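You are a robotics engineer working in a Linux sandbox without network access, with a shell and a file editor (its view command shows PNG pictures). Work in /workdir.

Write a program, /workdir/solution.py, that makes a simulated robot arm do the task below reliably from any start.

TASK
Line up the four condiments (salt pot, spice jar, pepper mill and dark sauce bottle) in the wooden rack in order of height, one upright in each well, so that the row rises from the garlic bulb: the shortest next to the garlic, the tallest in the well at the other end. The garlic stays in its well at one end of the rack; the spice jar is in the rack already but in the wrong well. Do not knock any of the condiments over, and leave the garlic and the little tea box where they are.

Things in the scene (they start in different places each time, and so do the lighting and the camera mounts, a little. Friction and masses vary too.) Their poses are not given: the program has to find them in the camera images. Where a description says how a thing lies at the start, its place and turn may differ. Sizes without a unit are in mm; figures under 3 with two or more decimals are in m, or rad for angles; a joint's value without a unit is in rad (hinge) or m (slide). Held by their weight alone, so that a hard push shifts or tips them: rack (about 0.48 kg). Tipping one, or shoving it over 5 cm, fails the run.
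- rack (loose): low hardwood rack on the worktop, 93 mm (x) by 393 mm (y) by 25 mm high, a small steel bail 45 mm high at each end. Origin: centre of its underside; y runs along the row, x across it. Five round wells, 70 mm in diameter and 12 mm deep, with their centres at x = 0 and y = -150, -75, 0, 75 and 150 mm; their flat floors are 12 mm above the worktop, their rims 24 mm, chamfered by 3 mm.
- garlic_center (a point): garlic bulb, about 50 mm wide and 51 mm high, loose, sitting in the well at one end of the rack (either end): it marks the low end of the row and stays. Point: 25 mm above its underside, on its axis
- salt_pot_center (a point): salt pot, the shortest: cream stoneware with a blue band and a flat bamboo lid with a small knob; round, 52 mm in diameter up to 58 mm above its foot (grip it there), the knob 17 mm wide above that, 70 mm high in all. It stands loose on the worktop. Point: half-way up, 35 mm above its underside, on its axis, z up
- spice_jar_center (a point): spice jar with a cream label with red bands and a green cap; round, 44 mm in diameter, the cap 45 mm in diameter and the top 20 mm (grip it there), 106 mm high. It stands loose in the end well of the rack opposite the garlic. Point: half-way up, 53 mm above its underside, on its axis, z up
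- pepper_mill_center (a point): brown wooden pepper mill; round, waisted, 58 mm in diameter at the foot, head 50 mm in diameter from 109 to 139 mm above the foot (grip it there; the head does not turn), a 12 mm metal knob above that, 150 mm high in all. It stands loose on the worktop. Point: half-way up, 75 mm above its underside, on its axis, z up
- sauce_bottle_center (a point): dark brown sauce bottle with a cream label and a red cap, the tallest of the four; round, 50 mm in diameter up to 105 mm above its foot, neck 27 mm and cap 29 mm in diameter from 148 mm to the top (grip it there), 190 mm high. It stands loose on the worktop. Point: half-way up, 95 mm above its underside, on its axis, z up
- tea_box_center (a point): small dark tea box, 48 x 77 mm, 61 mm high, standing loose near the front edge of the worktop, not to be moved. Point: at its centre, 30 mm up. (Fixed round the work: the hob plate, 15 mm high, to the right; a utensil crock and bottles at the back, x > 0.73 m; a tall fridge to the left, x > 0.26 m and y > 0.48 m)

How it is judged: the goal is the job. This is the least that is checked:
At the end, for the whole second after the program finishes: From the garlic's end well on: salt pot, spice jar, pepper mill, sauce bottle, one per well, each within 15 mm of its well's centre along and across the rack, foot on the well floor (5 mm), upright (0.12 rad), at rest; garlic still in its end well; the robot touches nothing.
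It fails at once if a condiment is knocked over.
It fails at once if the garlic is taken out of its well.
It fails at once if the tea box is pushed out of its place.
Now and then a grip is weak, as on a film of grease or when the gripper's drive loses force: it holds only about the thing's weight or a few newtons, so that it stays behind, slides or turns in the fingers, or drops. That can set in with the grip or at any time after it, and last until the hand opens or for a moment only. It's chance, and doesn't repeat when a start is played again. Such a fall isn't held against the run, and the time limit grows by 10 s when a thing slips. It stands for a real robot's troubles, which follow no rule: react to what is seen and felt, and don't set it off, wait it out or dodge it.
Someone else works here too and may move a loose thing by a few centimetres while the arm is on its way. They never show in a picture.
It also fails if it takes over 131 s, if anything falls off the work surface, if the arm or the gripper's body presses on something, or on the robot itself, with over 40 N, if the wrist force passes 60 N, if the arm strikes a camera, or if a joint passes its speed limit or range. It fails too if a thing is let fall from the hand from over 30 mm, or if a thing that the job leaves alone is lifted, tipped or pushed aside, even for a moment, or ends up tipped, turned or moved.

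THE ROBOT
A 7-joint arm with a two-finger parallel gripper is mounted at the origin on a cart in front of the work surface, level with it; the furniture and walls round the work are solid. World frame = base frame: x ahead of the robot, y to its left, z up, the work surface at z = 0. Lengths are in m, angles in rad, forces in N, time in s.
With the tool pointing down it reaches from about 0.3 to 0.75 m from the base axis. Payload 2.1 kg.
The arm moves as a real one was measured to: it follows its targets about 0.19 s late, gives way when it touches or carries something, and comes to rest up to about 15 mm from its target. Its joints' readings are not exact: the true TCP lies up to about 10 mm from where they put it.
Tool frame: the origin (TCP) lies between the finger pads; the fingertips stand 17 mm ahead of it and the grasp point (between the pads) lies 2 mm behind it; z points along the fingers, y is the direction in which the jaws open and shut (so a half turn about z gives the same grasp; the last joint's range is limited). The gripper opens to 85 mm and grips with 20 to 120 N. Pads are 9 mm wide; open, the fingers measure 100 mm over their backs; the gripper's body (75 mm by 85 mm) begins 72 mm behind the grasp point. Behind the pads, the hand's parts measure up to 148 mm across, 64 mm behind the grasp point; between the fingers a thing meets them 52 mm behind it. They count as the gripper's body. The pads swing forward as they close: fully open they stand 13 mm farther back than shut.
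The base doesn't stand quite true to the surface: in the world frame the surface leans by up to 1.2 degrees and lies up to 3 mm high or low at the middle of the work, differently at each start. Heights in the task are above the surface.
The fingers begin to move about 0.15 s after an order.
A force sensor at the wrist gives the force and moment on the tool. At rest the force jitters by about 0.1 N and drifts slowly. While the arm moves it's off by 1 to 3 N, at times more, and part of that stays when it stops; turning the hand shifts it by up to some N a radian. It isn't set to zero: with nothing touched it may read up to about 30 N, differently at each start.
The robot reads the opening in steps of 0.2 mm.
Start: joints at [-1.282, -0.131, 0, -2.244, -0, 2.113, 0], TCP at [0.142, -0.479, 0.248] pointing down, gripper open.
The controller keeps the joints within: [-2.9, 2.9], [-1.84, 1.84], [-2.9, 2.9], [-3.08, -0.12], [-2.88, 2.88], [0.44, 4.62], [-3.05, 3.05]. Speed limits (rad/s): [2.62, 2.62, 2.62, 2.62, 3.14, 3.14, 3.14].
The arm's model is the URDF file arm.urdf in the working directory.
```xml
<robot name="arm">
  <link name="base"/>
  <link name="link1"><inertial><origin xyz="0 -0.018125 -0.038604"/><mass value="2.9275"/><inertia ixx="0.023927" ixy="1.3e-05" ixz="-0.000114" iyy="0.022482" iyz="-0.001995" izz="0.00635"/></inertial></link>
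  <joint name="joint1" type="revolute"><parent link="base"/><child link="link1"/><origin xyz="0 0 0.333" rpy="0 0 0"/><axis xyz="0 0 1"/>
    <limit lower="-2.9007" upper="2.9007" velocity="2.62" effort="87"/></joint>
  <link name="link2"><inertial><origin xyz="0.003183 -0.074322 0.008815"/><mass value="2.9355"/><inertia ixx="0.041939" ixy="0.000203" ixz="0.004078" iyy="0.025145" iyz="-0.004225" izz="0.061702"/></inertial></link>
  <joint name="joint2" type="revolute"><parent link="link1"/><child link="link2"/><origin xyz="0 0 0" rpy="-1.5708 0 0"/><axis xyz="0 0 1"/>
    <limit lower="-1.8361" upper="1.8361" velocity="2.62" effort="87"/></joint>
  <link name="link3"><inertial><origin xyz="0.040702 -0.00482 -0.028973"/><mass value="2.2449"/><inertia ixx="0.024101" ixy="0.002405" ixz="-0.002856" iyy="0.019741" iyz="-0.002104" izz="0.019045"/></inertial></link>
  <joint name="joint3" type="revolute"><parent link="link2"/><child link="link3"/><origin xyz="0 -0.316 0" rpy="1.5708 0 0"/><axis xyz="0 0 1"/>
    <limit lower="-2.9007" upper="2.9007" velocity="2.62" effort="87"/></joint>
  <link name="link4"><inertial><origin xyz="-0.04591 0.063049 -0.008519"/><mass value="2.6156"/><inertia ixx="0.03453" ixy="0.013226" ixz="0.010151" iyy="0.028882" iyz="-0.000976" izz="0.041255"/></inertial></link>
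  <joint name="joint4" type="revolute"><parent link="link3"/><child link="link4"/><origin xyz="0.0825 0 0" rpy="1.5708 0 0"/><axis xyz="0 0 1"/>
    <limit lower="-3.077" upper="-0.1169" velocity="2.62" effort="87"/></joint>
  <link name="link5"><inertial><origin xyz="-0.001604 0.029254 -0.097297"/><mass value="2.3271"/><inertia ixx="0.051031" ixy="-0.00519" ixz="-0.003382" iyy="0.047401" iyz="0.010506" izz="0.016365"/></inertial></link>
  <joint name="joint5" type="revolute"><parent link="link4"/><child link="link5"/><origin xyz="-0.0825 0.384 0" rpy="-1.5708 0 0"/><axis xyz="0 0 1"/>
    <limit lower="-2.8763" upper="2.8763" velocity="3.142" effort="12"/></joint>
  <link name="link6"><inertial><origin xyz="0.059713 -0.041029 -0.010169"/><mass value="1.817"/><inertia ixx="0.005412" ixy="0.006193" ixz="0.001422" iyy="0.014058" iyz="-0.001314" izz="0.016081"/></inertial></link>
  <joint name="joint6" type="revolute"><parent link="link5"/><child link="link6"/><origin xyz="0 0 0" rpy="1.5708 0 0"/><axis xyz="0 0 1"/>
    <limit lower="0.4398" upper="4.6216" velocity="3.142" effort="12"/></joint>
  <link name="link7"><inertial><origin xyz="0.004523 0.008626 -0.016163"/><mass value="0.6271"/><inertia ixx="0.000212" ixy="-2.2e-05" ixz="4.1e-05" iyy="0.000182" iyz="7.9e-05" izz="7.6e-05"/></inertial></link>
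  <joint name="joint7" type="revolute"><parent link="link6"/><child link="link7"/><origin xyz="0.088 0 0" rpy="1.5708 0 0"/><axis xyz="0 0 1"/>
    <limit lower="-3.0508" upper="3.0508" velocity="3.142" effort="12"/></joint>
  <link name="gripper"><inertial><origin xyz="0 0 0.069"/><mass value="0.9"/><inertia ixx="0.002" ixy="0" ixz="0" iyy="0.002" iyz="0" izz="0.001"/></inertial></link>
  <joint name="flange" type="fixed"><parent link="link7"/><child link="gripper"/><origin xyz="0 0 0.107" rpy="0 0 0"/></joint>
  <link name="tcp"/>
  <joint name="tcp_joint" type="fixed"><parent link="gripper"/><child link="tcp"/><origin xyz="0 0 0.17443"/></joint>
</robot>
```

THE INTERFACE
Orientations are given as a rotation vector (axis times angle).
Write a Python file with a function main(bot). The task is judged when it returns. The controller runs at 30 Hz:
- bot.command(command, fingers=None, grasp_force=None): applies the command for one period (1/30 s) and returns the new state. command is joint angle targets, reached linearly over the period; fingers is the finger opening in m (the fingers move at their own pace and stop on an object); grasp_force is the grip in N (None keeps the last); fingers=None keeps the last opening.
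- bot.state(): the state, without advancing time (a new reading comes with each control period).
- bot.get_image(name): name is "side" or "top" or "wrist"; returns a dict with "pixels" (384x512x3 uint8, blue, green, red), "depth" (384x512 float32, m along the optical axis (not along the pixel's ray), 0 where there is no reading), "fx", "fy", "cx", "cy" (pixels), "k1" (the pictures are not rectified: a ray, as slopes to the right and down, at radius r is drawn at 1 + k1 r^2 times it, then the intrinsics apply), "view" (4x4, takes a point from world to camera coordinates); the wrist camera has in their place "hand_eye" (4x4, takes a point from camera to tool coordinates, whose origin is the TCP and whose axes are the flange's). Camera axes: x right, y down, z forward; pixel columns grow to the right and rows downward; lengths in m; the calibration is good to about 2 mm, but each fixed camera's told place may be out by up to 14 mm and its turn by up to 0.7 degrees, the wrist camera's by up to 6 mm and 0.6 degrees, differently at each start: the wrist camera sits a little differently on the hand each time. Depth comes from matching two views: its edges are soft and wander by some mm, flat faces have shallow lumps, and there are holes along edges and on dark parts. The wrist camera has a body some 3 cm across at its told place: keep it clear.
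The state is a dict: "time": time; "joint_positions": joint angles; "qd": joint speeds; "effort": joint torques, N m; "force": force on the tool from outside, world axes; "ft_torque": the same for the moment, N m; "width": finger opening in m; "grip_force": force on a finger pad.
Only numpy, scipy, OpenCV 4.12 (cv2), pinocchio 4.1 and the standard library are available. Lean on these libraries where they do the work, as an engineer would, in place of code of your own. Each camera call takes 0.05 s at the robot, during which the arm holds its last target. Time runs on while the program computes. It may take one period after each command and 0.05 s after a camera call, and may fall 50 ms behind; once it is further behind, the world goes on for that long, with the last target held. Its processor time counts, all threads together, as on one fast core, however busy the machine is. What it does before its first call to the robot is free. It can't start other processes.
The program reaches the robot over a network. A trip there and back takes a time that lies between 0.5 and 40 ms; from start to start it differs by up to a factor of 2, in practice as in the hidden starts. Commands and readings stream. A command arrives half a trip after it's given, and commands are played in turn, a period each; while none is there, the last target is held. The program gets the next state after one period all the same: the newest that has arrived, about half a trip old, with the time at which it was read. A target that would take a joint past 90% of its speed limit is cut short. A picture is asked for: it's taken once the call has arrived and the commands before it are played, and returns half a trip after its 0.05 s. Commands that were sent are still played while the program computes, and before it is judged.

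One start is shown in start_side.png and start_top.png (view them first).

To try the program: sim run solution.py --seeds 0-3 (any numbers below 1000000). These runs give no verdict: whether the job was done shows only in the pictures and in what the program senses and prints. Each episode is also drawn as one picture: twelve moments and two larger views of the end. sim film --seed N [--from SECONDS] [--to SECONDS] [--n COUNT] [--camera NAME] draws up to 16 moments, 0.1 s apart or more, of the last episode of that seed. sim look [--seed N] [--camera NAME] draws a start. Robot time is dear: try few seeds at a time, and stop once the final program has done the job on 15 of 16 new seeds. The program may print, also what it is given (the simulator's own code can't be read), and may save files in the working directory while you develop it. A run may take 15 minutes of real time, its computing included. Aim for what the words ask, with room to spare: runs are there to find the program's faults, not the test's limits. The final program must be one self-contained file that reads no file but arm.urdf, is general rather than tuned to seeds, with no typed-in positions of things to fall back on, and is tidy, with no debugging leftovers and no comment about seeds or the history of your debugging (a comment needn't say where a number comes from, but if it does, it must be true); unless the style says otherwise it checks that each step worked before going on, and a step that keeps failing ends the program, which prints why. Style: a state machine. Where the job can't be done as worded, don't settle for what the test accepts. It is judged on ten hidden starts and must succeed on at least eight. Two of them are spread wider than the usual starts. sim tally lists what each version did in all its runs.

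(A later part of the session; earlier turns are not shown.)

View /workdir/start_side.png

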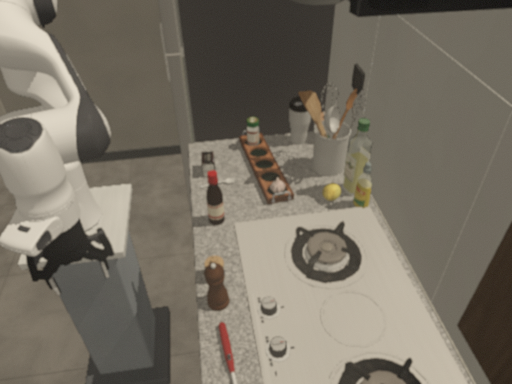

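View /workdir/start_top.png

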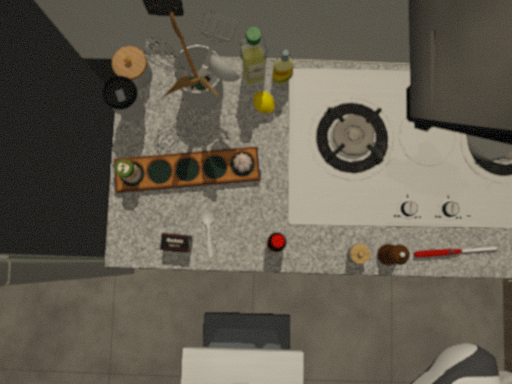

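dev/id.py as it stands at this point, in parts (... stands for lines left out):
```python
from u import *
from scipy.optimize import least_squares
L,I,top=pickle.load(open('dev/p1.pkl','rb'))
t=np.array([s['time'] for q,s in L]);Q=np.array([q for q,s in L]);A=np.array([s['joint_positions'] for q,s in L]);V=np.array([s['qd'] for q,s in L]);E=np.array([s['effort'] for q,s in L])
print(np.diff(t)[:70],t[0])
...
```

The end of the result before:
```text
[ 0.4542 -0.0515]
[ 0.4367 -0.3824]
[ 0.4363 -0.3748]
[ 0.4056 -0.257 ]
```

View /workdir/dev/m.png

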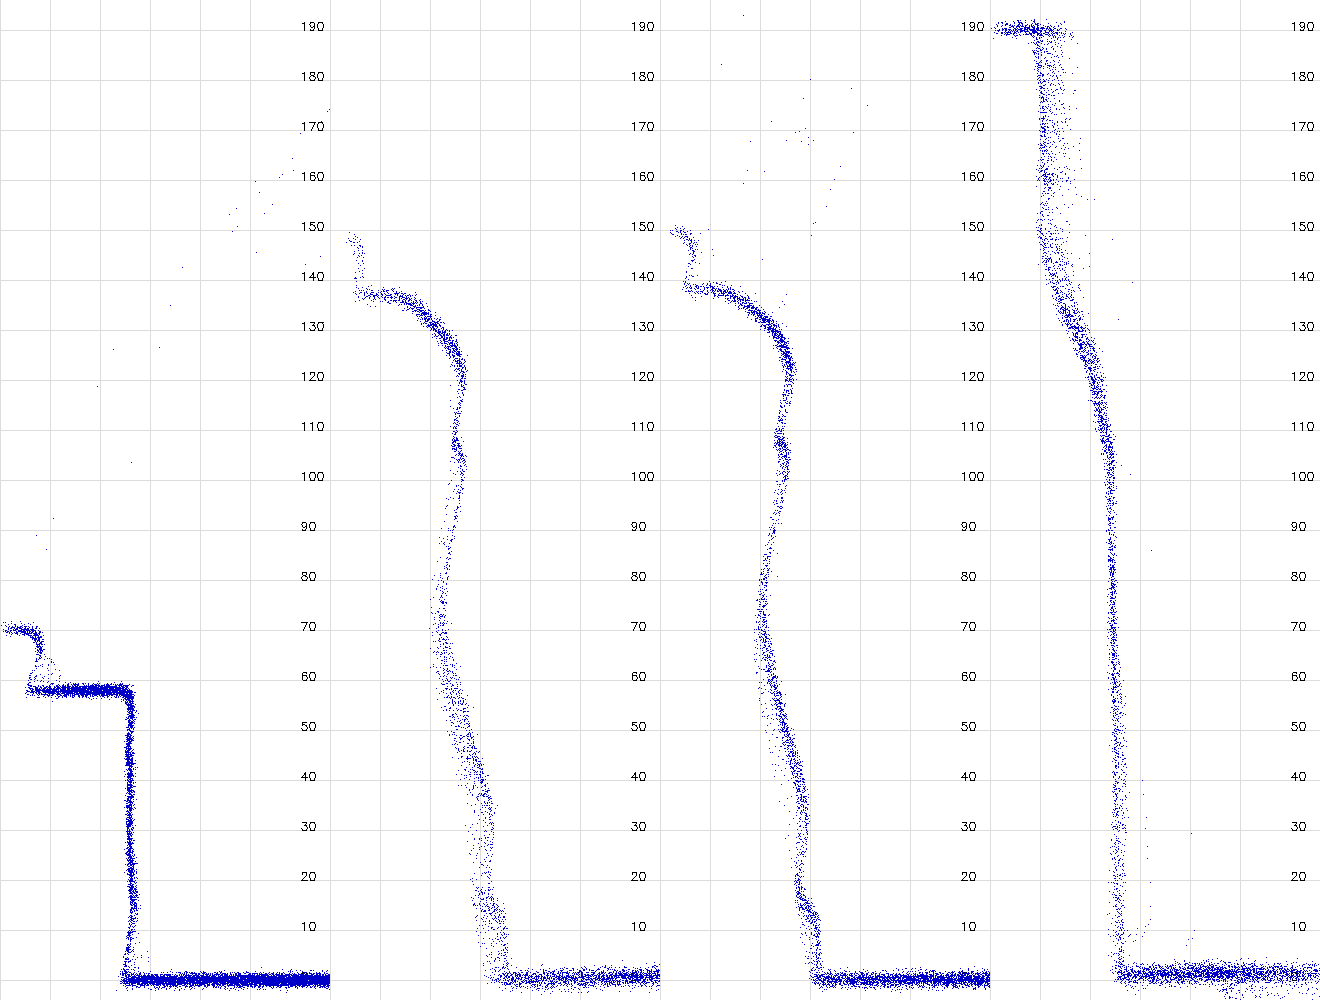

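```bash
cd /workdir; cat > solution.py <<'E'
"""Line up four condiments in the rack so that the row rises from the garlic.

The top camera gives a rough map of the worktop. Everything the hand has to hit is then
measured again with the wrist camera, which is first calibrated against the shut fingers.
Poses are in the table frame: the base frame levelled so that the worktop is z = 0.
"""
from collections import deque
from dataclasses import dataclass
from enum import Enum, auto

import cv2
import numpy as np
import pinocchio as pin
from scipy.ndimage import map_coordinates, uniform_filter1d
from scipy.optimize import least_squares

cv2.setNumThreads(1)

DT = 1 / 30
UP = np.array([0.0, 0.0, 1.0])

# The rack. Wells are numbered from the garlic's (0) to the far end (4).
RACK_LENGTH, RACK_WIDTH = 0.393, 0.093
WELL_PITCH, WELL_RADIUS = 0.075, 0.035
WELL_FLOOR, WELL_LIP, WELL_RIM = 0.012, 0.021, 0.024
BAIL_HEIGHT, GARLIC_TOP = 0.045, 0.063

# The hand.
MAX_OPENING = 0.085
PAD_HALF_WIDTH = 0.0045
FINGERTIP = 0.017
GRIP_FORCE = 60.0
MAX_YAW = 2.3

# The part of the worktop that is mapped, and the part in which the arm can work.
MAP_MIN, MAP_MAX, MAP_CELL = np.array([0.10, -0.80]), np.array([0.95, 0.65]), 0.005
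WORK_MIN, WORK_MAX = np.array([0.28, -0.62]), np.array([0.73, 0.46])

TRAVEL_HEIGHT = 0.255
CARRY_HEIGHT = 0.040
MAX_TRIES = 5


# ---------------------------------------------------------------------------- geometry

def unit(v):
    return v / np.linalg.norm(v)


def apply(transform, points):
    return points @ transform[:3, :3].T + transform[:3, 3]


def turn_between(a, b):
    """Rotation vector of the smallest turn that takes direction a to direction b."""
    axis = np.cross(a, b)
    sine = np.linalg.norm(axis)
    return axis * np.arctan2(sine, a @ b) / max(sine, 1e-12)


def pointing_down(yaw):
    c, s = np.cos(yaw), np.sin(yaw)
    return np.array([[c, s, 0.0], [s, -c, 0.0], [0.0, 0.0, -1.0]])


def make_pose(position, yaw, tilt=(0.0, 0.0)):
    """A tool pose is [x, y, z, yaw, tilt about x, tilt about y]."""
    return np.r_[position, yaw, tilt[0], tilt[1]]


def pose_matrix(pose):
    matrix = np.eye(4)
    matrix[:3, :3] = pin.exp3(np.array([pose[4], pose[5], 0.0])) @ pointing_down(pose[3])
    matrix[:3, 3] = pose[:3]
    return matrix


def shifted(pose, shift):
    return pose + np.r_[shift, 0.0, 0.0, 0.0]


def at_height(pose, z):
    return shifted(pose, (z - pose[2]) * UP)


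def disc(radius_in_cells):
    r = int(np.ceil(radius_in_cells))
    y, x = np.mgrid[-r:r + 1, -r:r + 1]
    return (np.hypot(x, y) <= radius_in_cells + 1e-6).astype(np.uint8)


def thin(points, count):
    return points[::max(1, len(points) // count)]


# ------------------------------------------------------------------------------ things

@dataclass
class Stance:
    """Where a round thing is: the centre of its underside and the direction of its axis."""
    foot: np.ndarray
    axis: np.ndarray

    def moved(self, transform):
        return Stance(apply(transform, self.foot), transform[:3, :3] @ self.axis)

    def at(self, height):
        return self.foot + height * self.axis

    @property
    def lean(self):
        return np.arccos(np.clip(self.axis[2], -1.0, 1.0))


class Condiment:
    """A solid of revolution, given by its outline as (radius, height) pairs in mm."""
    STEP, PAD = 0.0005, 0.04

    def __init__(self, name, well, outline, grip_height, grip_width, top_colour):
        self.name, self.well = name, well
        self.outline = np.array(outline) / 1000
        self.radius, self.height = self.outline.max(axis=0)
        self.grip_height, self.grip_width = grip_height, grip_width
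        self.top_colour = top_colour
        self.stance = None
        self.tries = 0

        corners = np.round((self.outline + [0, self.PAD]) / self.STEP).astype(np.int32)
        solid = np.zeros((int((self.height + 2 * self.PAD) / self.STEP), 160), np.uint8)
        cv2.fillPoly(solid, [corners], 1)
        outside = cv2.distanceTransform(1 - solid, cv2.DIST_L2, cv2.DIST_MASK_PRECISE)
        inside = cv2.distanceTransform(solid, cv2.DIST_L2, cv2.DIST_MASK_PRECISE)
        self.field = (outside - np.maximum(inside - 1, 0)) * self.STEP

    def distance(self, points, stance):
        """Signed distance of points from the surface."""
        offset = points - stance.foot
        z = offset @ stance.axis
        r = np.sqrt(np.maximum(np.einsum("ij,ij->i", offset, offset) - z * z, 0.0))
        cells = [(z + self.PAD) / self.STEP, r / self.STEP]
        return map_coordinates(self.field, cells, order=1, mode="nearest")

    def surface(self, stance, spacing=0.005, around=24):
        """Points spread over the surface."""
        run = np.r_[0, np.cumsum(np.linalg.norm(np.diff(self.outline, axis=0), axis=1))]
        stops = np.arange(spacing / 2, run[-1], spacing)
        r, z = (np.interp(stops, run, self.outline[:, k])[:, None] for k in (0, 1))
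        angle = np.linspace(0, 2 * np.pi, around, endpoint=False)
        local = np.stack([r * np.cos(angle), r * np.sin(angle), z + 0 * angle], axis=-1)
        return local.reshape(-1, 3) @ pin.exp3(turn_between(UP, stance.axis)).T + stance.foot


def make_condiments():
    jar = Condiment(
        "spice jar", 2, [(0, 0), (22, 0), (22, 86), (22.5, 86), (22.5, 105), (21, 106), (0, 106)],
        0.094, 0.045, lambda b, g, r: (g > 1.03 * r) & (g > 1.25 * b))
    sauce = Condiment(
        "sauce bottle", 4,
        [(0, 0), (25, 0), (25, 105), (24, 113), (22, 123), (17.5, 135), (14.5, 143), (13.5, 150),
         (13.5, 160), (14.5, 161), (14.5, 190), (0, 190)],
        0.168, 0.029, lambda b, g, r: r > 1.7 * g)
    pepper = Condiment(
        "pepper mill", 3,
        [(0, 0), (29, 0), (29, 12), (26, 17), (26.5, 35), (23, 50), (20, 62), (19, 72), (20.5, 85),
         (24, 102), (23, 108), (25, 121), (23, 129), (17, 135), (10, 138.5), (6, 139), (6, 148),
         (3, 150), (0, 150)],
        0.120, 0.050, lambda b, g, r: (r > 1.15 * g) & (g > 1.1 * b))
    salt = Condiment(
        "salt pot", 1, [(0, 0), (25, 0), (26, 10), (26, 58), (7, 58), (8.5, 67), (7, 70), (0, 70)],
        0.040, 0.052, lambda b, g, r: (r > 1.25 * b) & (g > 1.15 * b) & (g > 45))
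    return [jar, sauce, pepper, salt]


@dataclass
class Rack:
    """Centre of the rack's underside, and the heading of the row from the garlic onward."""
    centre: np.ndarray
    heading: float

    @property
    def axes(self):
        c, s = np.cos(self.heading), np.sin(self.heading)
        return np.array([[c, s], [-s, c]])

    def local(self, xy):
        return (xy - self.centre[:2]) @ self.axes.T

    def well(self, number):
        """Centre of a well's floor."""
        return self.centre + np.r_[(number - 2) * WELL_PITCH * self.axes[0], WELL_FLOOR]

    def off_well(self, xy):
        """Distance from the axis of the nearest well."""
        along, across = np.moveaxis(self.local(xy), -1, 0)
        nearest = np.clip(np.round(along / WELL_PITCH), -2, 2) * WELL_PITCH
        return np.hypot(along - nearest, across)

    def covers(self, xy, margin=0.0):
        half = np.array([RACK_LENGTH, RACK_WIDTH]) / 2
        return (np.abs(self.local(xy)) < half + margin).all(axis=-1)


def hand_points(opening):
    """Points over the leading faces of the fingers, links, body, camera and wrist (tool frame)."""
    def slab(xs, ys, z):
        return [(x, y, z) for x in xs for y in ys]

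    def both(ys):
        return np.r_[ys, -np.array(ys)]

    half = opening / 2
    points = slab([-0.005, 0.005], both([half, half + 0.008]), FINGERTIP)
    points += slab([-0.010, 0.010], both([half + 0.018]), -0.008)
    points += slab([-0.015, 0.015], both([half + 0.015, half + 0.030]), -0.030)
    points += slab([-0.019, 0.0, 0.019], np.linspace(-0.074, 0.074, 9), -0.054)
    points += slab(np.linspace(-0.0375, 0.0375, 5), np.linspace(-0.0425, 0.0425, 5), -0.074)
    points += slab([-0.098, -0.078, -0.058], [-0.035, -0.015, 0.005], -0.135)
    for radius, z in ((0.055, -0.174), (0.075, -0.195), (0.095, -0.195)):
        points += [(radius * np.cos(a), radius * np.sin(a), z) for a in np.arange(24) * np.pi / 12]
    return np.array(points)


# -------------------------------------------------------------------------- perception

class Lens:
    """A camera's intrinsics, with the ray through every pixel."""

    def __init__(self, image):
        self.focal = np.array([image["fx"], image["fy"]])
        self.centre = np.array([image["cx"], image["cy"]])
        self.k1 = image["k1"]
        rows, columns = np.indices(image["depth"].shape)
        self.rays = self.ray(np.stack([columns, rows], axis=-1)).astype(np.float32)

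    def ray(self, pixels):
        drawn = ((pixels - self.centre) / self.focal).astype(np.float32)
        radius2 = drawn[..., 0] ** 2 + drawn[..., 1] ** 2
        scale = 1.0
        for _ in range(4):
            scale = 1 / (1 + self.k1 * radius2 * scale ** 2)
        return np.concatenate([drawn * scale[..., None], np.ones_like(scale)[..., None]], axis=-1)

    def project(self, points):
        slopes = points[:, :2] / np.maximum(points[:, 2:], 1e-3)
        radius2 = np.minimum((slopes ** 2).sum(axis=1, keepdims=True), 2.0)
        return slopes * (1 + self.k1 * radius2) * self.focal + self.centre


class View:
    """One picture as points in the table frame; `valid` leaves out holes and the hand."""

    def __init__(self, image, lens, camera):
        self.lens, self.camera = lens, camera
        self.pixels, self.depth = image["pixels"], image["depth"]
        self.valid = self.depth > 0
        self.points = self.points_in(camera)
        self.plane = np.zeros(3)

    def points_in(self, camera):
        return cv2.transform(self.lens.rays * self.depth[..., None], camera[:3])

    def ground(self, xy):
        """Height of the worktop as this picture shows it."""
        return xy @ self.plane[:2] + self.plane[2]

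    def height(self, points):
        return points[..., 2] - self.ground(points[..., :2])

    def mask_hand(self, hand_eye, opening):
        x, y, z = cv2.split(self.points_in(hand_eye))
        fingers = (np.abs(x) < 0.03) & (np.abs(y) > opening / 2 - 0.002) & (z < FINGERTIP + 0.002)
        hand = self.valid & (np.abs(y) < 0.08) & (fingers | (z < -0.048))
        self.valid &= cv2.dilate(hand.astype(np.uint8), disc(2)) == 0

    def select(self, centre, reach):
        """Points and colours within a horizontal square about a place."""
        low, high = np.r_[centre[:2] - reach, -0.03], np.r_[centre[:2] + reach, 0.45]
        inside = (cv2.inRange(self.points, low, high) > 0) & self.valid
        index = np.flatnonzero(inside)
        return self.points.reshape(-1, 3)[index], self.pixels.reshape(-1, 3)[index]


def fit_worktop(view, tolerance):
    """The plane z = ax + by + c near z = 0 with many points on it and none just beneath it."""
    points = view.points[::5, ::5][view.valid[::5, ::5]]
    points = points[(np.abs(points[:, 2]) < tolerance + 0.02) & (points[:, 0] > WORK_MIN[0])]
    points = thin(points, 1500).astype(float)
    if len(points) < 200:
        return None
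    design, z = np.c_[points[:, :2], np.ones(len(points))], points[:, 2]
    trios = np.random.default_rng(0).integers(len(points), size=(200, 3))
    trios = trios[np.abs(np.linalg.det(design[trios])) > 1e-3]
    planes = np.linalg.solve(design[trios], z[trios][..., None])[..., 0]
    planes = planes[(np.abs(planes @ design.mean(axis=0)) < tolerance)
                    & (np.linalg.norm(planes[:, :2], axis=1) < 0.06)]
    if len(planes) == 0:
        return None
    error = z - planes @ design.T
    score = (np.abs(error) < 0.002).sum(axis=1) - 3 * (error < -0.006).sum(axis=1)
    plane = planes[score.argmax()]
    for _ in range(3):
        on = np.abs(z - design @ plane) < 0.003
        plane = np.linalg.lstsq(design[on], z[on], rcond=None)[0]
    return plane if on.sum() > 150 else None


def levelling(plane, pivot):
    """The rigid motion, turning about the pivot, that takes a plane to z = 0."""
    normal = unit(np.r_[-plane[:2], 1.0])
    transform = np.eye(4)
    transform[:3, :3] = pin.exp3(turn_between(normal, UP))
    transform[:3, 3] = pivot - transform[:3, :3] @ pivot
    transform[2, 3] -= apply(transform, plane[2] * UP)[2]
    return transform


def fingertip_offset(image, lens):
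    """How far the told camera place misplaces the shut fingers (tool frame), or None."""
    points = View(image, lens, image["hand_eye"]).points[image["depth"] > 0]
    points = points[(np.abs(points[:, :2]) < 0.02).all(axis=1) & (np.abs(points[:, 2] - 0.01) < 0.025)]
    if len(points) < 100:
        return None
    end = np.percentile(points[:, 2], 95)
    face = np.median(points[(points[:, 2] > end - 0.008) & (points[:, 2] < end - 0.001), 0])
    on_face = points[np.abs(points[:, 0] - face) < 0.0012]
    tip = np.percentile(on_face[on_face[:, 2] > end - 0.008, 2], 97) + 0.0015
    band = on_face[(on_face[:, 2] > tip - 0.009) & (on_face[:, 2] < tip - 0.002)]
    if len(band) < 30:
        return None
    offset = np.array([face + PAD_HALF_WIDTH, np.percentile(band[:, 1], [3, 97]).mean(), tip - FINGERTIP])
    return offset if np.linalg.norm(offset) < 0.014 else None


def is_wood(pixels):
    blue, green, red = np.moveaxis(pixels.astype(np.float32), -1, 0)
    return (red > 1.2 * green + 2) & (red > 1.5 * blue)


def is_felt(pixels):
    blue, green, red = np.moveaxis(pixels.astype(np.float32), -1, 0)
    return (green > 0.98 * red) & (green > 0.85 * blue) & (green < 110)


def search_rack(view, centre, reach, headings):
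    """Slide and turn a plan of the rack over the picture; the best match and its score."""
    cell = 0.004
    size = 2 * int((RACK_LENGTH / 2 + 0.02 + reach) / cell) + 1
    points, colours = view.select(centre, size // 2 * cell)
    points, colours = thin(points, 40000), thin(colours, 40000)
    height = view.height(points)
    column, row = np.round((points[:, :2] - centre[:2]) / cell + size // 2).astype(int).T
    deck = (np.abs(height - WELL_RIM) < 0.007) & is_wood(colours)
    felt = (np.abs(height - WELL_FLOOR) < 0.006) & is_felt(colours)
    seen = np.zeros((size, size, 3), np.float32)
    for channel, mask in enumerate((deck, felt, height < 0.006)):
        seen[row[mask], column[mask], channel] = 1

    nx, ny = (np.array([RACK_LENGTH, RACK_WIDTH]) / 2 / cell).astype(int) + 3
    grid = np.stack(np.meshgrid(np.arange(-nx, nx + 1), np.arange(-ny, ny + 1)), axis=-1) * cell
    model = Rack(np.zeros(3), 0.0)
    plan = np.zeros(grid.shape[:2] + (3,), np.float32)
    plan[:] = (-1, 0, 0)
    plan[model.covers(grid)] = (1, -1, -1)
    plan[model.off_well(grid) < WELL_RADIUS + 0.001] = (-1, 1, -1)

    slack = int(reach / cell)
    half = np.array([nx, ny]) + slack
    best = (-np.inf, None)
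    for heading in headings:
        axes = Rack(centre, heading).axes
        warp = np.c_[axes.T, size // 2 - axes.T @ half]
        turned = cv2.warpAffine(seen, warp, tuple(2 * half + 1), flags=cv2.WARP_INVERSE_MAP | cv2.INTER_LINEAR)
        _, score, _, place = cv2.minMaxLoc(cv2.matchTemplate(turned, plan, cv2.TM_CCORR))
        if score > best[0]:
            xy = centre[:2] + (np.array(place) - slack) * cell @ axes
            best = (score, Rack(np.r_[xy, view.ground(xy)], heading))
    return best[1], best[0] * cell ** 2


def refine_rack(view, rack):
    """Fit the wells to the edges where their dark floors meet the wood; None if too few show."""
    height = view.height(view.points)
    low = view.valid & (height > 0.006) & (height < 0.030)
    felt = (low & is_felt(view.pixels)).astype(np.uint8)
    felt = cv2.morphologyEx(felt, cv2.MORPH_OPEN, disc(1.5))
    wood = (low & is_wood(view.pixels)).astype(np.uint8)
    edge = (cv2.dilate(felt, disc(1.5)) & cv2.dilate(wood, disc(1.5))) > 0
    rays = thin(view.lens.rays[edge], 1200) @ view.camera[:3, :3].T
    eye = view.camera[:3, 3]
    fall = rays[:, 2] - rays[:, :2] @ view.plane[:2]
    # A pixel shows felt if its ray passes inside the well both at the lip and at the floor.
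    hits = np.stack([eye[:2] + rays[:, :2] * ((level - view.height(eye)) / fall)[:, None]
                     for level in (WELL_FLOOR, WELL_LIP)])

    def misfit(x, hits):
        return Rack(x[:2], x[2]).off_well(hits).max(axis=0) - WELL_RADIUS - x[3]

    start = np.r_[rack.centre[:2], rack.heading, 0.0]
    hits = hits[:, np.abs(misfit(start, hits)) < 0.009]
    if hits.shape[1] < 100:
        return None
    prior = np.array([0.1, 0.1, 0.03, 2.0])
    x = least_squares(lambda x: np.r_[misfit(x, hits), prior * (x - start)], start,
                      loss="cauchy", f_scale=0.001, x_scale=[1, 1, 10, 1], max_nfev=15, ftol=1e-4).x
    if (np.abs(misfit(x, hits)) < 0.002).sum() < 100:
        return None
    return Rack(np.r_[x[:2], view.ground(x[:2])], x[2])


def find_top(view, thing, centre, reach, rack):
    """A rough stance for a standing thing, from the colour and height of its top, or None."""
    cell = 0.004
    points, colours = view.select(centre, reach)
    height = view.height(points)
    tall = (height > thing.height - 0.03) & (points[:, :2] > WORK_MIN).all(axis=1)
    points, colours, height = points[tall], colours[tall], height[tall]
    index = ((points[:, :2] - centre[:2] + reach) / cell).astype(int)
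    shape = (2 * np.broadcast_to(reach, 2) / cell).astype(int) + 2
    top = (height < thing.height + 0.022) & thing.top_colour(*colours.T.astype(np.float32))
    votes, taller = np.zeros(shape, np.float32), np.zeros(shape, np.float32)
    votes[tuple(index[top].T)] = 1
    taller[tuple(index[height > thing.height + 0.03].T)] = 1
    kernel = disc((thing.grip_width / 2 + 0.003) / cell).astype(np.float32)
    score = cv2.filter2D(votes - 3 * taller, -1, kernel / kernel.sum(), borderType=cv2.BORDER_CONSTANT)
    if score.max() < 0.12:
        return None
    xy = centre[:2] - reach + (np.array(np.unravel_index(score.argmax(), shape)) + 0.5) * cell
    crown = height[np.linalg.norm(points[:, :2] - xy, axis=1) < thing.grip_width / 2]
    rise = WELL_FLOOR if rack.covers(xy) else np.percentile(crown, 98) - thing.height
    return Stance(np.r_[xy, view.ground(xy) + max(rise, 0.0)], UP)


def fit_stance(view, thing, guesses, rack):
    """Fit the thing's shape to the depth points from each guess; the best that the picture bears out."""
    points, _ = view.select(guesses[0].at(thing.height / 2), thing.height / 2 + 0.04)
    points = thin(points, 20000).astype(float)
    floor = np.where(rack.covers(points[:, :2], 0.004), WELL_RIM + 0.005, 0.005)
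    points = points[view.height(points) > floor]
    best, best_score = None, 0.6
    for stance in guesses:
        for band, scale in ((0.016, 0.004), (0.005, 0.001)):
            near = thin(points[np.abs(thing.distance(points, stance)) < band], 600)
            if len(near) < 40:
                break
            stance = align_shape(thing, near, stance, scale)
        else:
            score = agreement(view, thing, stance)
            if score > best_score:
                best, best_score = stance, score
            if score > 0.85:
                break
    return best


def align_shape(thing, points, start, scale):
    sideways = pin.exp3(turn_between(UP, start.axis))[:, :2]

    def stance(x):
        axis = unit(start.axis + sideways @ x[3:])
        return Stance(start.at(thing.grip_height) + x[:3] - thing.grip_height * axis, axis)

    prior = np.array([0.05, 0.05, 0.05, 0.005, 0.005])
    fit = least_squares(lambda x: np.r_[thing.distance(points, stance(x)), prior * x], np.zeros(5),
                        loss="cauchy", f_scale=scale, x_scale=[0.01, 0.01, 0.01, 0.1, 0.1],
                        max_nfev=12, ftol=1e-3)
    return stance(fit.x)


def agreement(view, thing, stance):
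    """Of the pixels the thing should fill, the share that shows its surface and not what is behind it."""
    model = apply(np.linalg.inv(view.camera), thing.surface(stance, 0.003, 48))
    column, row = np.round(view.lens.project(model)).astype(int).T
    inside = (row >= 0) & (row < view.depth.shape[0]) & (column >= 0) & (column < view.depth.shape[1])
    outline = np.zeros(view.depth.shape, np.uint8)
    outline[row[inside], column[inside]] = 1
    outline = cv2.erode(cv2.morphologyEx(outline, cv2.MORPH_CLOSE, np.ones((9, 9), np.uint8)), disc(1))
    points = thin(view.points[(outline > 0) & view.valid], 1500).astype(float)
    on = np.abs(thing.distance(points, stance)) < 0.003
    eye = view.camera[:3, 3]
    across = np.linalg.norm(np.cross(points - eye, stance.axis), axis=1)
    in_front = across < np.linalg.norm(np.cross(stance.foot - eye, stance.axis)) - thing.radius - 0.01
    return on.sum() / max((on | ~in_front).sum(), 60)


class Terrain:
    """Height map of the worktop and of whatever stands on it."""

    def __init__(self, heights):
        self.heights = heights

    @classmethod
    def survey(cls, view, things):
        """The map of all that the top camera shows except the condiments."""
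        points = view.points.reshape(-1, 3)
        hidden = np.zeros(len(points), np.uint8)
        for thing in things:
            near = np.flatnonzero((np.abs(points[:, :2] - thing.stance.foot[:2]) < 0.06).all(axis=1))
            near = near[points[near, 2] > thing.stance.foot[2] + 0.02]
            hidden[near[thing.distance(points[near], thing.stance) < 0.01]] = 1
        keep = view.valid & (cv2.dilate(hidden.reshape(view.valid.shape), disc(4)) == 0)
        points = view.points[keep]
        points = points[(points[:, 0] > WORK_MIN[0] + 0.03) & (points[:, 2] < 0.5)]
        terrain = cls(np.zeros(np.round((MAP_MAX - MAP_MIN) / MAP_CELL).astype(int), np.float32))
        terrain.add(points)
        return terrain

    def cells(self, xy):
        index = ((xy - MAP_MIN) / MAP_CELL).astype(int)
        return tuple(np.clip(index[..., k], 0, self.heights.shape[k] - 1) for k in (0, 1))

    def add(self, points):
        np.maximum.at(self.heights, self.cells(points[:, :2]), points[:, 2].astype(np.float32))

    def with_things(self, rack, things):
        terrain = Terrain(self.heights.copy())
        local = np.mgrid[-0.215:0.216:0.004, -0.046:0.047:0.004].reshape(2, -1).T
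        xy = rack.centre[:2] + local @ rack.axes
        z = np.where(np.abs(local[:, 0]) > RACK_LENGTH / 2 - 0.005, BAIL_HEIGHT, WELL_RIM)
        z[np.linalg.norm(xy - rack.well(0)[:2], axis=1) < 0.03] = GARLIC_TOP
        terrain.add(np.c_[xy, z])
        for thing in things:
            terrain.add(thing.surface(thing.stance, 0.003, 48))
        return terrain

    def grown(self, margin):
        return Terrain(cv2.dilate(self.heights, disc(margin / MAP_CELL)))

    def at(self, xy):
        return self.heights[self.cells(xy)]

    def lowest_height(self, xy, body):
        """How low the TCP may be at xy for the body (points relative to the TCP) to stay clear."""
        return (self.at(xy[..., None, :] + body[..., :2]) - body[..., 2]).max(axis=-1)

    def clearances(self, poses, body):
        """For each pose, the body's horizontal room, up to 30 mm."""
        points = np.array([apply(pose_matrix(pose), body) for pose in poses])
        room = np.zeros(len(poses))
        for margin in np.arange(1, 7) * 0.005:
            room[(points[..., 2] > self.grown(margin).at(points[..., :2]) + 0.004).all(axis=1)] = margin
        return room


# ------------------------------------------------------------------------------ motion

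class Arm:
    """Tracks tool poses through the arm's soft controller, with feed-forward and an integrator."""
    JOINT_STIFFNESS = np.diag([40.0, 30, 50, 25, 35, 25, 10])
    JOINT_DAMPING = np.diag([4.0, 6, 5, 5, 3, 2, 1])
    FLANGE_STIFFNESS = np.array([400.0, 400, 400, 15, 15, 15])
    FLANGE_DAMPING = np.array([37.0, 37, 37, 2, 2, 2])
    FRICTION = 0.7 * np.array([0.66, 0.85, 0.6, 0.8, 0.6, 0.8, 0.35])
    INTEGRAL_GAIN = 2.5
    DELAY = 3
    LOWER = np.array([-2.85, -1.8, -2.85, -3.03, -2.83, 0.49, -3.0])
    UPPER = np.array([2.85, 1.8, 2.85, -0.17, 2.83, 4.57, 3.0])

    def __init__(self):
        self.model = pin.buildModelFromUrdf("arm.urdf")
        self.data = self.model.createData()
        self.tcp, self.flange = self.model.getFrameId("tcp"), self.model.getFrameId("gripper")
        self.level = np.eye(4)
        self.torque = np.zeros(7)
        self.opening = MAX_OPENING
        self.forces = deque(maxlen=3)

    def connect(self, bot):
        self.bot = bot
        self.state = bot.state()
        self.forces.append(self.state["force"])
        self.command = np.array(self.state["joint_positions"])
        self.pose = np.zeros(6)
        self.rebase()

    def tool(self, joints=None):
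        pin.framesForwardKinematics(
            self.model, self.data, self.state["joint_positions"] if joints is None else joints)
        return self.level @ self.data.oMf[self.tcp].homogeneous

    @property
    def force(self):
        return np.mean(self.forces, axis=0)

    @property
    def width(self):
        return self.state["width"]

    def rebase(self):
        """Take the pose the arm is in as the one wanted."""
        tool = self.tool()
        tilt = turn_between(-UP, tool[:3, 2])
        heading = pin.exp3(-tilt) @ tool[:3, 0]
        turn = (np.arctan2(heading[1], heading[0]) - self.pose[3] + np.pi) % (2 * np.pi) - np.pi
        self.pose = make_pose(tool[:3, 3], self.pose[3] + turn, tilt)
        self.wanted = deque([np.array(self.state["joint_positions"])] * (self.DELAY + 1), self.DELAY + 1)

    def solve(self, pose, joints):
        """Joint angles for a pose, with the third joint eased to zero; None if out of reach."""
        goal, joints = pose_matrix(pose), joints.copy()
        joints[2] *= 0.9
        free = [0, 1, 3, 4, 5, 6]
        for _ in range(25):
            tool = self.tool(joints)
            error = np.array([goal[:3, 3] - tool[:3, 3], pin.log3(goal[:3, :3] @ tool[:3, :3].T)])
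            if np.abs(error).max() < 2e-5:
                return joints if ((joints > self.LOWER) & (joints < self.UPPER)).all() else None
            jacobian = pin.computeFrameJacobian(self.model, self.data, joints, self.tcp, pin.LOCAL_WORLD_ALIGNED)
            step = np.linalg.lstsq(jacobian[:, free], (error @ self.level[:3, :3]).ravel(), rcond=1e-3)[0]
            joints[free] += step * min(1.0, 0.5 / np.abs(step).max())
        return None

    def send(self):
        self.state = self.bot.command(self.command, fingers=self.opening, grasp_force=GRIP_FORCE)
        self.forces.append(self.state["force"])

    def step(self, pose):
        joints = self.solve(pose, self.wanted[-1])
        if joints is None:
            raise Abort(f"the tool pose {np.round(pose, 3)} is out of reach")
        speed = (joints - self.wanted[-1]) / DT
        error = self.wanted[-self.DELAY] - self.state["joint_positions"]
        jacobian = pin.computeFrameJacobian(self.model, self.data, joints, self.flange, pin.LOCAL_WORLD_ALIGNED)
        stiffness = jacobian.T * self.FLANGE_STIFFNESS @ jacobian + self.JOINT_STIFFNESS
        damping = jacobian.T * self.FLANGE_DAMPING @ jacobian + self.JOINT_DAMPING
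        gain = self.INTEGRAL_GAIN / (1 + (np.abs(speed).max() / 0.3) ** 2)
        self.torque = np.clip(self.torque + gain * DT * stiffness @ error, -6.0, 6.0)
        push = self.torque + damping @ speed + self.FRICTION * np.tanh(speed / 0.015 + error / 0.003)
        self.command = np.clip(joints + np.linalg.solve(stiffness, push), self.LOWER, self.UPPER)
        self.pose = pose
        self.wanted.append(joints)
        self.send()

    def move(self, *waypoints, speed=0.35, turn_rate=1.3, ramp=0.3, stop=None, settle=0.001):
        """Go through the waypoints with rounded corners; False if `stop` cut the move short."""
        path = np.array([self.pose, *waypoints])
        legs = np.diff(path, axis=0)
        spans = np.maximum(np.linalg.norm(legs[:, :3], axis=1) / speed, np.linalg.norm(legs[:, 3:], axis=1) / turn_rate)
        knots = np.r_[0, np.cumsum(spans + 1e-6)]
        window = 2 * int(ramp / DT / 2) + 1
        times = np.arange(1 - window, knots[-1] / DT + window) * DT
        poses = np.array([np.interp(times, knots, column) for column in path.T]).T
        for size in (window, window // 4 * 2 + 1):
            poses = uniform_filter1d(poses, size, axis=0, mode="nearest")
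        moving = np.flatnonzero(np.abs(np.diff(poses, axis=0)).max(axis=1) > 1e-9) + 1
        for pose in poses[moving]:
            self.step(pose)
            if stop and stop():
                return False
        for count in range(30 if settle else 0):
            self.step(path[-1])
            if stop and stop():
                return False
            if (count >= 3 and np.linalg.norm(self.tool()[:3, 3] - path[-1, :3]) < settle
                    and np.abs(self.state["qd"]).max() < 0.02):
                break
        return True

    def hold(self, seconds):
        """Keep the last command as it is."""
        for _ in range(round(seconds / DT)):
            self.send()

    def set_fingers(self, opening):
        """Open or shut the fingers and wait until they stand still."""
        self.opening = opening
        self.hold(0.3)
        for _ in range(15):
            before = self.width
            self.hold(0.1)
            if abs(self.width - before) < 0.0005:
                break


# ----------------------------------------------------------------------- state machine

class Abort(Exception):
    """The job cannot go on."""


class State(Enum):
    SURVEY = auto()
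    CALIBRATE = auto()
    CHOOSE = auto()
    APPROACH = auto()
    GRASP = auto()
    LIFT = auto()
    CARRY = auto()
    ALIGN = auto()
    LOWER = auto()
    RELEASE = auto()
    RECOVER = auto()
    SEARCH = auto()
    INSPECT = auto()
    DONE = auto()


class Job:
    """Each state is a method of the same name that does one step and returns the next state."""

    def __init__(self):
        self.arm = Arm()
        self.things = make_condiments()
        self.lenses = {}
        self.camera_offset = np.zeros(3)
        self.rack = self.terrain = None
        self.thing = None
        self.held = None
        self.place_yaw = 0.0

    def run(self, bot):
        self.bot = bot
        self.arm.connect(bot)
        state = State.SURVEY
        while state is not State.DONE:
            self.say(state.name)
            state = getattr(self, state.name.lower())()
        self.say("the row is complete")

    def say(self, text):
        print(f"{self.arm.state['time']:6.1f} s  {text}")

    # ---- seeing

    def picture(self, name):
        image = self.bot.get_image(name)
        if name not in self.lenses:
            self.lenses[name] = Lens(image)
        return image, self.lenses[name]

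    def look_from_top(self):
        image, lens = self.picture("top")
        camera = np.linalg.inv(image["view"])
        plane = fit_worktop(View(image, lens, camera), 0.035)
        if plane is None:
            raise Abort("the top camera does not show the worktop")
        return View(image, lens, levelling(plane, camera[:3, 3]) @ camera)

    def look(self, tolerance=0.008):
        image, lens = self.picture("wrist")
        self.arm.state = self.bot.state()
        hand_eye = image["hand_eye"].copy()
        hand_eye[:3, 3] -= self.camera_offset
        view = View(image, lens, self.arm.tool() @ hand_eye)
        view.mask_hand(hand_eye, self.arm.width)
        plane = fit_worktop(view, tolerance)
        if plane is not None:
            view.plane = plane
        return view

    def track_rack(self, view):
        """Measure the rack again; what stands in it goes along with it."""
        headings = self.rack.heading + np.radians([0, -4, 4, -8, 8, -12, 12])
        rough, score = search_rack(view, self.rack.centre, 0.06, headings)
        rack = refine_rack(view, rough) if score > 0.003 else None
        if rack is None:
            return False
        for thing in self.things:
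            if self.rack.covers(thing.stance.foot[:2]):
                thing.stance.foot[:2] = rack.centre[:2] + self.rack.local(thing.stance.foot[:2]) @ rack.axes
        self.rack = rack
        return True

    def track(self, view, thing):
        """Measure a thing that is not in the hand, where it was or nearby."""
        stance = fit_stance(view, thing, [thing.stance], self.rack)
        if stance is None:
            guess = find_top(view, thing, thing.stance.foot, 0.10, self.rack)
            stance = guess and fit_stance(view, thing, [guess], self.rack)
        if stance is not None:
            thing.stance = stance
        return stance is not None

    def track_neighbours(self, view, place):
        for other in self.others():
            if np.linalg.norm(other.stance.foot[:2] - place[:2]) < 0.2 and not self.rack.covers(other.stance.foot[:2]):
                self.track(view, other)

    def track_held(self, view):
        """Measure how the thing sits in the fingers; False if it is not gripped well."""
        thing, tool = self.thing, self.arm.tool()
        last = self.held.moved(tool)
        guesses = [last] + [Stance(last.at(-slide), last.axis) for slide in (0.015, 0.03)]
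        for turn in (-0.25, 0.25):
            axis = pin.exp3(turn * tool[:3, 1]) @ last.axis
            guesses.append(Stance(last.at(thing.grip_height) - thing.grip_height * axis, axis))
        stance = fit_stance(view, thing, guesses, self.rack)
        if stance is None:
            return False
        thing.stance, self.held = stance, stance.moved(np.linalg.inv(tool))
        self.say(f"held {np.round(self.held.foot * 1000, 1)} {np.round(self.held.axis, 3)} w {self.arm.width:.4f}")
        return not self.grip_lost()

    def grip_lost(self):
        return abs(self.arm.width - self.thing.grip_width) > 0.006

    def in_place(self, thing):
        error = thing.stance.foot - self.rack.well(thing.well)
        return np.linalg.norm(error[:2]) < 0.012 and abs(error[2]) < 0.006 and thing.stance.lean < 0.08

    # ---- planning

    def others(self):
        return [thing for thing in self.things if thing is not self.thing]

    def obstacles(self, besides):
        return self.terrain.with_things(self.rack, [thing for thing in self.things if thing is not besides])

    @staticmethod
    def opening_for(thing):
        return min(MAX_OPENING, thing.grip_width + 0.034)

    def across_yaws(self):
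        """The two yaws at which the jaws open across the rack."""
        heading = self.rack.heading % np.pi
        return np.array([heading, heading - np.pi])

    def plan_grasp(self, thing, yaws=None):
        """The grasp with most room for the hand and least turning, and the room it has."""
        if yaws is None:
            yaws = np.arange(-MAX_YAW, MAX_YAW + 0.01, 0.115)
        stance = thing.stance
        tilt = turn_between(UP, stance.axis) if stance.lean > 0.06 else np.zeros(3)
        poses = [make_pose(stance.at(thing.grip_height), yaw, tilt) for yaw in yaws]
        room = self.obstacles(thing).clearances(poses, hand_points(self.opening_for(thing)))
        turning = np.abs(yaws - self.arm.pose[3]) + 1.5 * np.abs(yaws[:, None] - self.across_yaws()).min(axis=1)
        best = np.argmax(room - 0.002 * turning)
        return poses[best], room[best]

    def placing_pose(self, yaw, lift):
        """The tool pose that has the held thing upright, `lift` above the floor of its well."""
        tilt = turn_between(pointing_down(yaw) @ self.held.axis, UP)
        pose = make_pose(np.zeros(3), yaw, tilt)
        return shifted(pose, self.rack.well(self.thing.well) + lift * UP - apply(pose_matrix(pose), self.held.foot))

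    def choose_place_yaw(self):
        yaws = (self.across_yaws()[:, None] + [0.0, -0.3, 0.3, -0.6, 0.6]).ravel()
        yaws = yaws[np.abs(yaws) <= MAX_YAW]
        poses = [self.placing_pose(yaw, 0.0) for yaw in yaws]
        room = self.obstacles(self.thing).clearances(poses, hand_points(self.thing.grip_width + 0.02))
        askew = np.abs(yaws[:, None] - self.across_yaws()).min(axis=1)
        self.place_yaw = yaws[np.argmax(np.minimum(room, 0.02) - 0.002 * np.abs(yaws - self.arm.pose[3]) - 0.005 * askew)]

    def plan_carry(self, goal):
        """Waypoints that take the held thing round tall things and keep it near the worktop."""
        start, count = self.arm.pose, 25
        share = np.linspace(0, 1, count)[:, None]
        poses = start + share * (goal - start)
        load = self.thing.surface(self.held, 0.012, 12)
        load = load[(load - self.held.foot) @ self.held.axis < 0.015]
        body = np.r_[hand_points(self.arm.width), load]
        body = np.array([body @ pose_matrix(pose)[:3, :3].T for pose in poses])
        hang = -body[..., 2].min(axis=1)

        side = np.cross(UP, goal[:3] - start[:3])[:2]
        side /= max(np.linalg.norm(side), 1e-6)
        bends = np.array([(a, b) for a in np.arange(-5, 6) for b in np.arange(-5, 6)]) * 0.05
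        bulge = bends @ np.c_[3 * share * (1 - share) ** 2, 3 * share ** 2 * (1 - share)].T
        routes = poses[:, :2] + bulge[..., None] * side
        terrain = self.obstacles(self.thing)
        heights = terrain.grown(0.012).lowest_height(routes, body) + 0.015
        heights = np.maximum(heights, hang + CARRY_HEIGHT)
        steps = np.linalg.norm(np.diff(routes, axis=1), axis=2)
        near_misses = np.maximum(terrain.grown(0.03).lowest_height(routes, body) - heights, 0.0)
        cost = (steps.sum(axis=1) + 3 * (heights - hang).max(axis=1) + 5 * (heights - hang).mean(axis=1)
                + near_misses.mean(axis=1))
        cost += 10 * np.maximum(min(start[0], self.front_edge + 0.04) - routes[..., 0].min(axis=1), 0.0)
        best = cost.argmin()
        run = np.r_[0, np.cumsum(steps[best])]
        slope = np.maximum(np.abs(run[:, None] - run) - 0.015, 0.0)
        poses[:, :2], poses[:, 2] = routes[best], (heights[best] - slope).max(axis=1)
        return poses

    def travel(self, goal, **options):
        """Move the empty hand up, across and down."""
        start = self.arm.pose
        poses = start + np.linspace(0, 1, 25)[:, None] * (goal - start)
        body = np.array([hand_points(self.arm.opening) @ pose_matrix(pose)[:3, :3].T for pose in poses])
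        clear = self.obstacles(None).grown(0.05).lowest_height(poses[:, :2], body).max() + 0.04
        self.arm.move(at_height(start, max(clear, start[2])), at_height(goal, max(clear, goal[2])), goal, **options)

    def pressed(self, limit):
        """A test for the force on the tool having changed by more than the limit."""
        rest = self.arm.force
        return lambda: np.linalg.norm(self.arm.force - rest) > limit

    # ---- states

    def survey(self):
        view = self.look_from_top()
        centre, reach = (WORK_MIN + WORK_MAX) / 2, (WORK_MAX - WORK_MIN) / 2
        points, colours = view.select(centre, reach)
        wood = points[(np.abs(points[:, 2] - WELL_RIM) < 0.007) & is_wood(colours)]
        if len(wood) < 100:
            raise Abort("the rack is not in sight")
        self.rack, score = search_rack(view, np.median(wood, axis=0), 0.10, np.radians(np.arange(0, 180, 4)))
        if score < 0.008:
            raise Abort("the rack is not in sight")
        self.front_edge = np.percentile(points[np.abs(points[:, 2]) < 0.005, 0], 1)
        for thing in self.things:
            thing.stance = find_top(view, thing, centre, reach, self.rack)
            if thing.stance is None:
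                raise Abort(f"the {thing.name} is not in sight")
        if self.rack.local(self.things[0].stance.foot[:2])[0] < 0:
            self.rack.heading += np.pi
        self.terrain = Terrain.survey(view, self.things)
        return State.CALIBRATE

    def calibrate(self):
        """Over the rack with the fingers shut: place the wrist camera, the worktop and the map."""
        arm = self.arm
        arm.opening = 0.0
        yaw = self.across_yaws()[1]
        over = (self.rack.centre + self.things[0].stance.foot) / 2
        self.travel(at_height(make_pose(over, yaw), TRAVEL_HEIGHT), speed=0.45, ramp=0.4, settle=0.004)
        offsets = [fingertip_offset(*self.picture("wrist")) for _ in range(3)]
        offsets = [offset for offset in offsets if offset is not None]
        if not offsets:
            raise Abort("the wrist camera does not show the fingertips")
        self.camera_offset = np.median(offsets, axis=0)
        self.say(f"offsets {np.round(np.array(offsets) * 1000, 1).tolist()}")
        arm.level = levelling(self.look(tolerance=0.03).plane, over)
        arm.rebase()

        rough = self.rack.centre
        if not self.track_rack(self.look()):
            raise Abort("the wrist camera does not find the rack")
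        self.map_shift = np.r_[np.clip(self.rack.centre - rough, -0.02, 0.02)[:2], 0.0]
        self.say(f"shift {self.rack.centre - rough}")
        self.terrain.heights = np.roll(self.terrain.heights, np.round(self.map_shift[:2] / MAP_CELL).astype(int), (0, 1))
        self.front_edge += self.map_shift[0]
        for thing in self.things:
            if not self.rack.covers(thing.stance.foot[:2]):
                thing.stance.foot += self.map_shift
        return State.CHOOSE

    def choose(self):
        """Next: the nearest thing whose well is free and which leaves the hand room."""
        def well_is_free(thing):
            well = self.rack.well(thing.well)[:2]
            return all(np.linalg.norm(other.stance.foot[:2] - well) > 0.05
                       for other in self.things if other is not thing)

        def effort(thing):
            room = min(self.plan_grasp(thing)[1], 0.02)
            return np.linalg.norm(thing.stance.foot - self.rack.centre) - 50 * room - self.rack.covers(thing.stance.foot[:2])

        left = [thing for thing in self.things if not self.in_place(thing)]
        if not left:
            return State.INSPECT
        ready = [thing for thing in left if well_is_free(thing)]
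        if not ready:
            raise Abort("the things left stand in each other's wells")
        self.thing = min(ready, key=effort)
        self.thing.tries += 1
        if self.thing.tries > MAX_TRIES:
            raise Abort(f"the {self.thing.name} is not in its well after {MAX_TRIES} tries")
        self.say(f"next: the {self.thing.name}")
        return State.APPROACH

    def approach(self):
        arm, thing = self.arm, self.thing
        arm.opening = self.opening_for(thing)
        grasp, _ = self.plan_grasp(thing)
        self.travel(at_height(make_pose(grasp[:3], grasp[3]), TRAVEL_HEIGHT), settle=0.004)
        view = self.look()
        if self.rack.covers(thing.stance.foot[:2], 0.08):
            self.track_rack(view)
        if not self.track(view, thing):
            return State.SEARCH
        self.track_neighbours(view, thing.stance.foot)
        return State.GRASP

    def grasp(self):
        arm, thing = self.arm, self.thing
        grasp, room = self.plan_grasp(thing)
        self.say(f"grasp {np.round(grasp, 3)} room {room} lean {thing.stance.lean:.3f}")
        if room < 0.005:
            raise Abort(f"there is no room to grip the {thing.name}")
        for above in (thing.height - thing.grip_height + FINGERTIP + 0.015, 0.0):
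            for _ in range(3):
                goal = shifted(grasp, -above * pose_matrix(grasp)[:3, 2])
                route = [at_height(goal, arm.pose[2]), goal] if abs(goal[3] - arm.pose[3]) > 0.1 else [goal]
                if not arm.move(*route, speed=0.2 if above else 0.08, stop=self.pressed(9.0)):
                    self.say("the hand touched something")
                    return State.RECOVER
                if not self.track(self.look(), thing):
                    return State.RECOVER
                before, (grasp, _) = grasp, self.plan_grasp(thing, grasp[3:4])
                self.say(f"  moved {np.round((grasp - before)[:3] * 1000, 1)} lean {thing.stance.lean:.3f}")
                if np.linalg.norm((grasp - before)[:2]) < (0.008 if above else 0.002):
                    break
        arm.set_fingers(0.0)
        self.held = thing.stance.moved(np.linalg.inv(arm.tool()))
        return State.RECOVER if self.grip_lost() else State.LIFT

    def lift(self):
        arm = self.arm
        rise = max(CARRY_HEIGHT - self.thing.stance.foot[2], 0.02)
        if not arm.move(shifted(arm.pose, rise * UP), speed=0.08, stop=self.grip_lost, settle=0.003):
            return State.RECOVER
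        return State.CARRY

    def carry(self):
        """Carry the thing to just short of its well, look again, then go on to above the well."""
        arm = self.arm
        view = self.look()
        if not self.track_held(view):
            return State.RECOVER
        well = self.rack.well(self.thing.well)
        if np.linalg.norm(well[:2] - arm.pose[:2]) < 0.2:
            self.track_rack(view)
        self.choose_place_yaw()
        route = self.plan_carry(self.placing_pose(self.place_yaw, CARRY_HEIGHT - WELL_FLOOR))
        left = np.linalg.norm(route[:, :2] - route[-1, :2], axis=1)
        far = left[0] > 0.18
        if far:
            route = route[left > 0.10]
        self.say(f"route to {np.round(route[-1], 3)} zmax {route[:, 2].max():.3f}")
        if not arm.move(*route, speed=0.15, turn_rate=1.0, ramp=0.4, stop=self.grip_lost, settle=0.003):
            return State.RECOVER
        return State.CARRY if far else State.ALIGN

    def align(self):
        """Bring the foot to just above the rim, on the well's axis."""
        arm = self.arm
        for _ in range(5):
            view = self.look()
            if not self.track_held(view):
                return State.RECOVER
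            seen = self.track_rack(view)
            goal = self.placing_pose(self.place_yaw, WELL_RIM - WELL_FLOOR + 0.008)
            error = self.thing.stance.foot - self.rack.well(self.thing.well)
            self.say(f"  align {seen} {np.round(error * 1000, 1)} lean {self.thing.stance.lean:.3f}")
            if np.linalg.norm(error[:2]) < 0.003 and self.thing.stance.lean < 0.03 and error[2] < 0.035:
                break
            if not arm.move(at_height(goal, max(goal[2], arm.pose[2])), goal, speed=0.06, turn_rate=0.4, stop=self.grip_lost):
                return State.RECOVER
        return State.LOWER

    def lower(self):
        arm = self.arm
        rest = arm.force[2]
        goal = self.placing_pose(self.place_yaw, 0.0)
        arm.move(shifted(goal, 0.018 * UP), shifted(goal, -0.012 * UP), speed=0.03, ramp=0.2,
                 stop=lambda: arm.force[2] - rest > 4.0 or self.grip_lost())
        self.say(f"  touch {np.round((arm.tool()[:3, 3] - goal[:3]) * 1000, 1)} force {arm.force[2] - rest:.1f}")
        arm.hold(0.1)
        return State.RELEASE

    def release(self):
        arm, thing = self.arm, self.thing
        thing.stance = self.held.moved(arm.tool())
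        arm.set_fingers(min(MAX_OPENING, thing.grip_width + 0.024))
        arm.rebase()
        arm.torque[:] = 0.0
        arm.move(at_height(arm.pose, thing.stance.at(thing.height)[2] + FINGERTIP + 0.03), speed=0.15, settle=0.004)
        view = self.look()
        self.track_rack(view)
        if not self.track(view, thing):
            return State.SEARCH
        self.say(f"  placed {np.round((thing.stance.foot - self.rack.well(thing.well)) * 1000, 1)} lean {thing.stance.lean:.3f}")
        return State.CHOOSE

    def recover(self):
        self.arm.move(settle=0.003)
        for _ in range(3):
            self.arm.hold(0.3)
            self.look()
        return State.RELEASE

    def search(self):
        raise Abort(f"the {self.thing.name} is lost")

    def inspect(self):
        return State.DONE


def main(bot):
    job = Job()
    try:
        job.run(bot)
    except Abort as reason:
        print(f"stopped: {reason}")
E
cat > dev/rec.py <<'E'
import sys,pickle,time,traceback,numpy as np
sys.path.insert(0,'/workdir')
class Rec:
    def __init__(s,b):s.b=b;s.L=[];s.I=[];s.job=None
    def state(s):return s.b.state()
    def command(s,q,fingers=None,grasp_force=None):
        r=s.b.command(q,fingers=fingers,grasp_force=grasp_force);a=s.job.arm
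        s.L.append((np.array(q),r,a.wanted[-1].copy(),a.torque.copy(),fingers));return r
    def get_image(s,n):
        im=s.b.get_image(n);j=s.job
        import copy
        s.I.append(dict(name=n,im=im,state=s.b.state(),level=j.arm.level.copy(),off=j.camera_offset.copy(),rack=copy.deepcopy(j.rack),st=[copy.deepcopy(t.stance) for t in j.things],thing=j.thing and j.things.index(j.thing),held=copy.deepcopy(j.held)));return im
def main(bot,hook=None):
    S=type(sys)('solution');sys.modules['solution']=S;exec(compile(open('/workdir/solution.py').read(),'solution.py','exec'),S.__dict__)
    r=Rec(bot);j=S.Job();r.job=j
    if hook:hook(S,j,r)
    try:j.run(r)
    except S.Abort as e:print('stopped',e)
    except Exception:traceback.print_exc(file=sys.stdout)
    finally:
        k='%.3f'%r.I[0]['im']['fx'];print('log',k)
        pickle.dump((r.L,r.I),open(f'/workdir/dev/log_{k}.pkl','wb'))
E
cat > dev/t1.py <<'E'
from u import *
import solution as S,time
L,I,top=pickle.load(open('dev/p1.pkl','rb'))
class B:
    def __init__(s):s.i=0
    def get_image(s,n):return top if n=='top' else I[s.i][0]
    def state(s):return I[s.i][1]
j=S.Job();b=B();j.bot=b;j.arm.connect(b)
def T(n,f):
    t=time.process_time();r=f();print(n,round((time.process_time()-t)*1e3),'ms',r if not isinstance(r,S.View) else r.plane);return r
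T('survey',j.survey);print(j.rack,[t.stance.foot for t in j.things],j.front_edge)
cv2.imwrite('dev/m.png',cv2.resize(cm(j.obstacles(None).heights[::-1,::-1],0,.2),None,fx=4,fy=4,interpolation=0))
b.i=1;j.camera_offset=T('off',lambda:S.fingertip_offset(*j.picture('wrist')))
b.i=7;j.arm.level=S.levelling(j.look(.03).plane,j.rack.centre)
for b.i in (7,6,5,8):
    v=T('look',j.look);T('rack',lambda:j.track_rack(v));print(j.rack)
for b.i in (2,3,4,7,8):
    v=j.look();print(b.i,v.plane)
    for t in j.things:
        if T(t.name,lambda:j.track(v,t)):print('    ',t.stance,S.agreement(v,t,t.stance))
T('grasp',lambda:j.plan_grasp(j.things[1]))
E
python dev/t1.py
```

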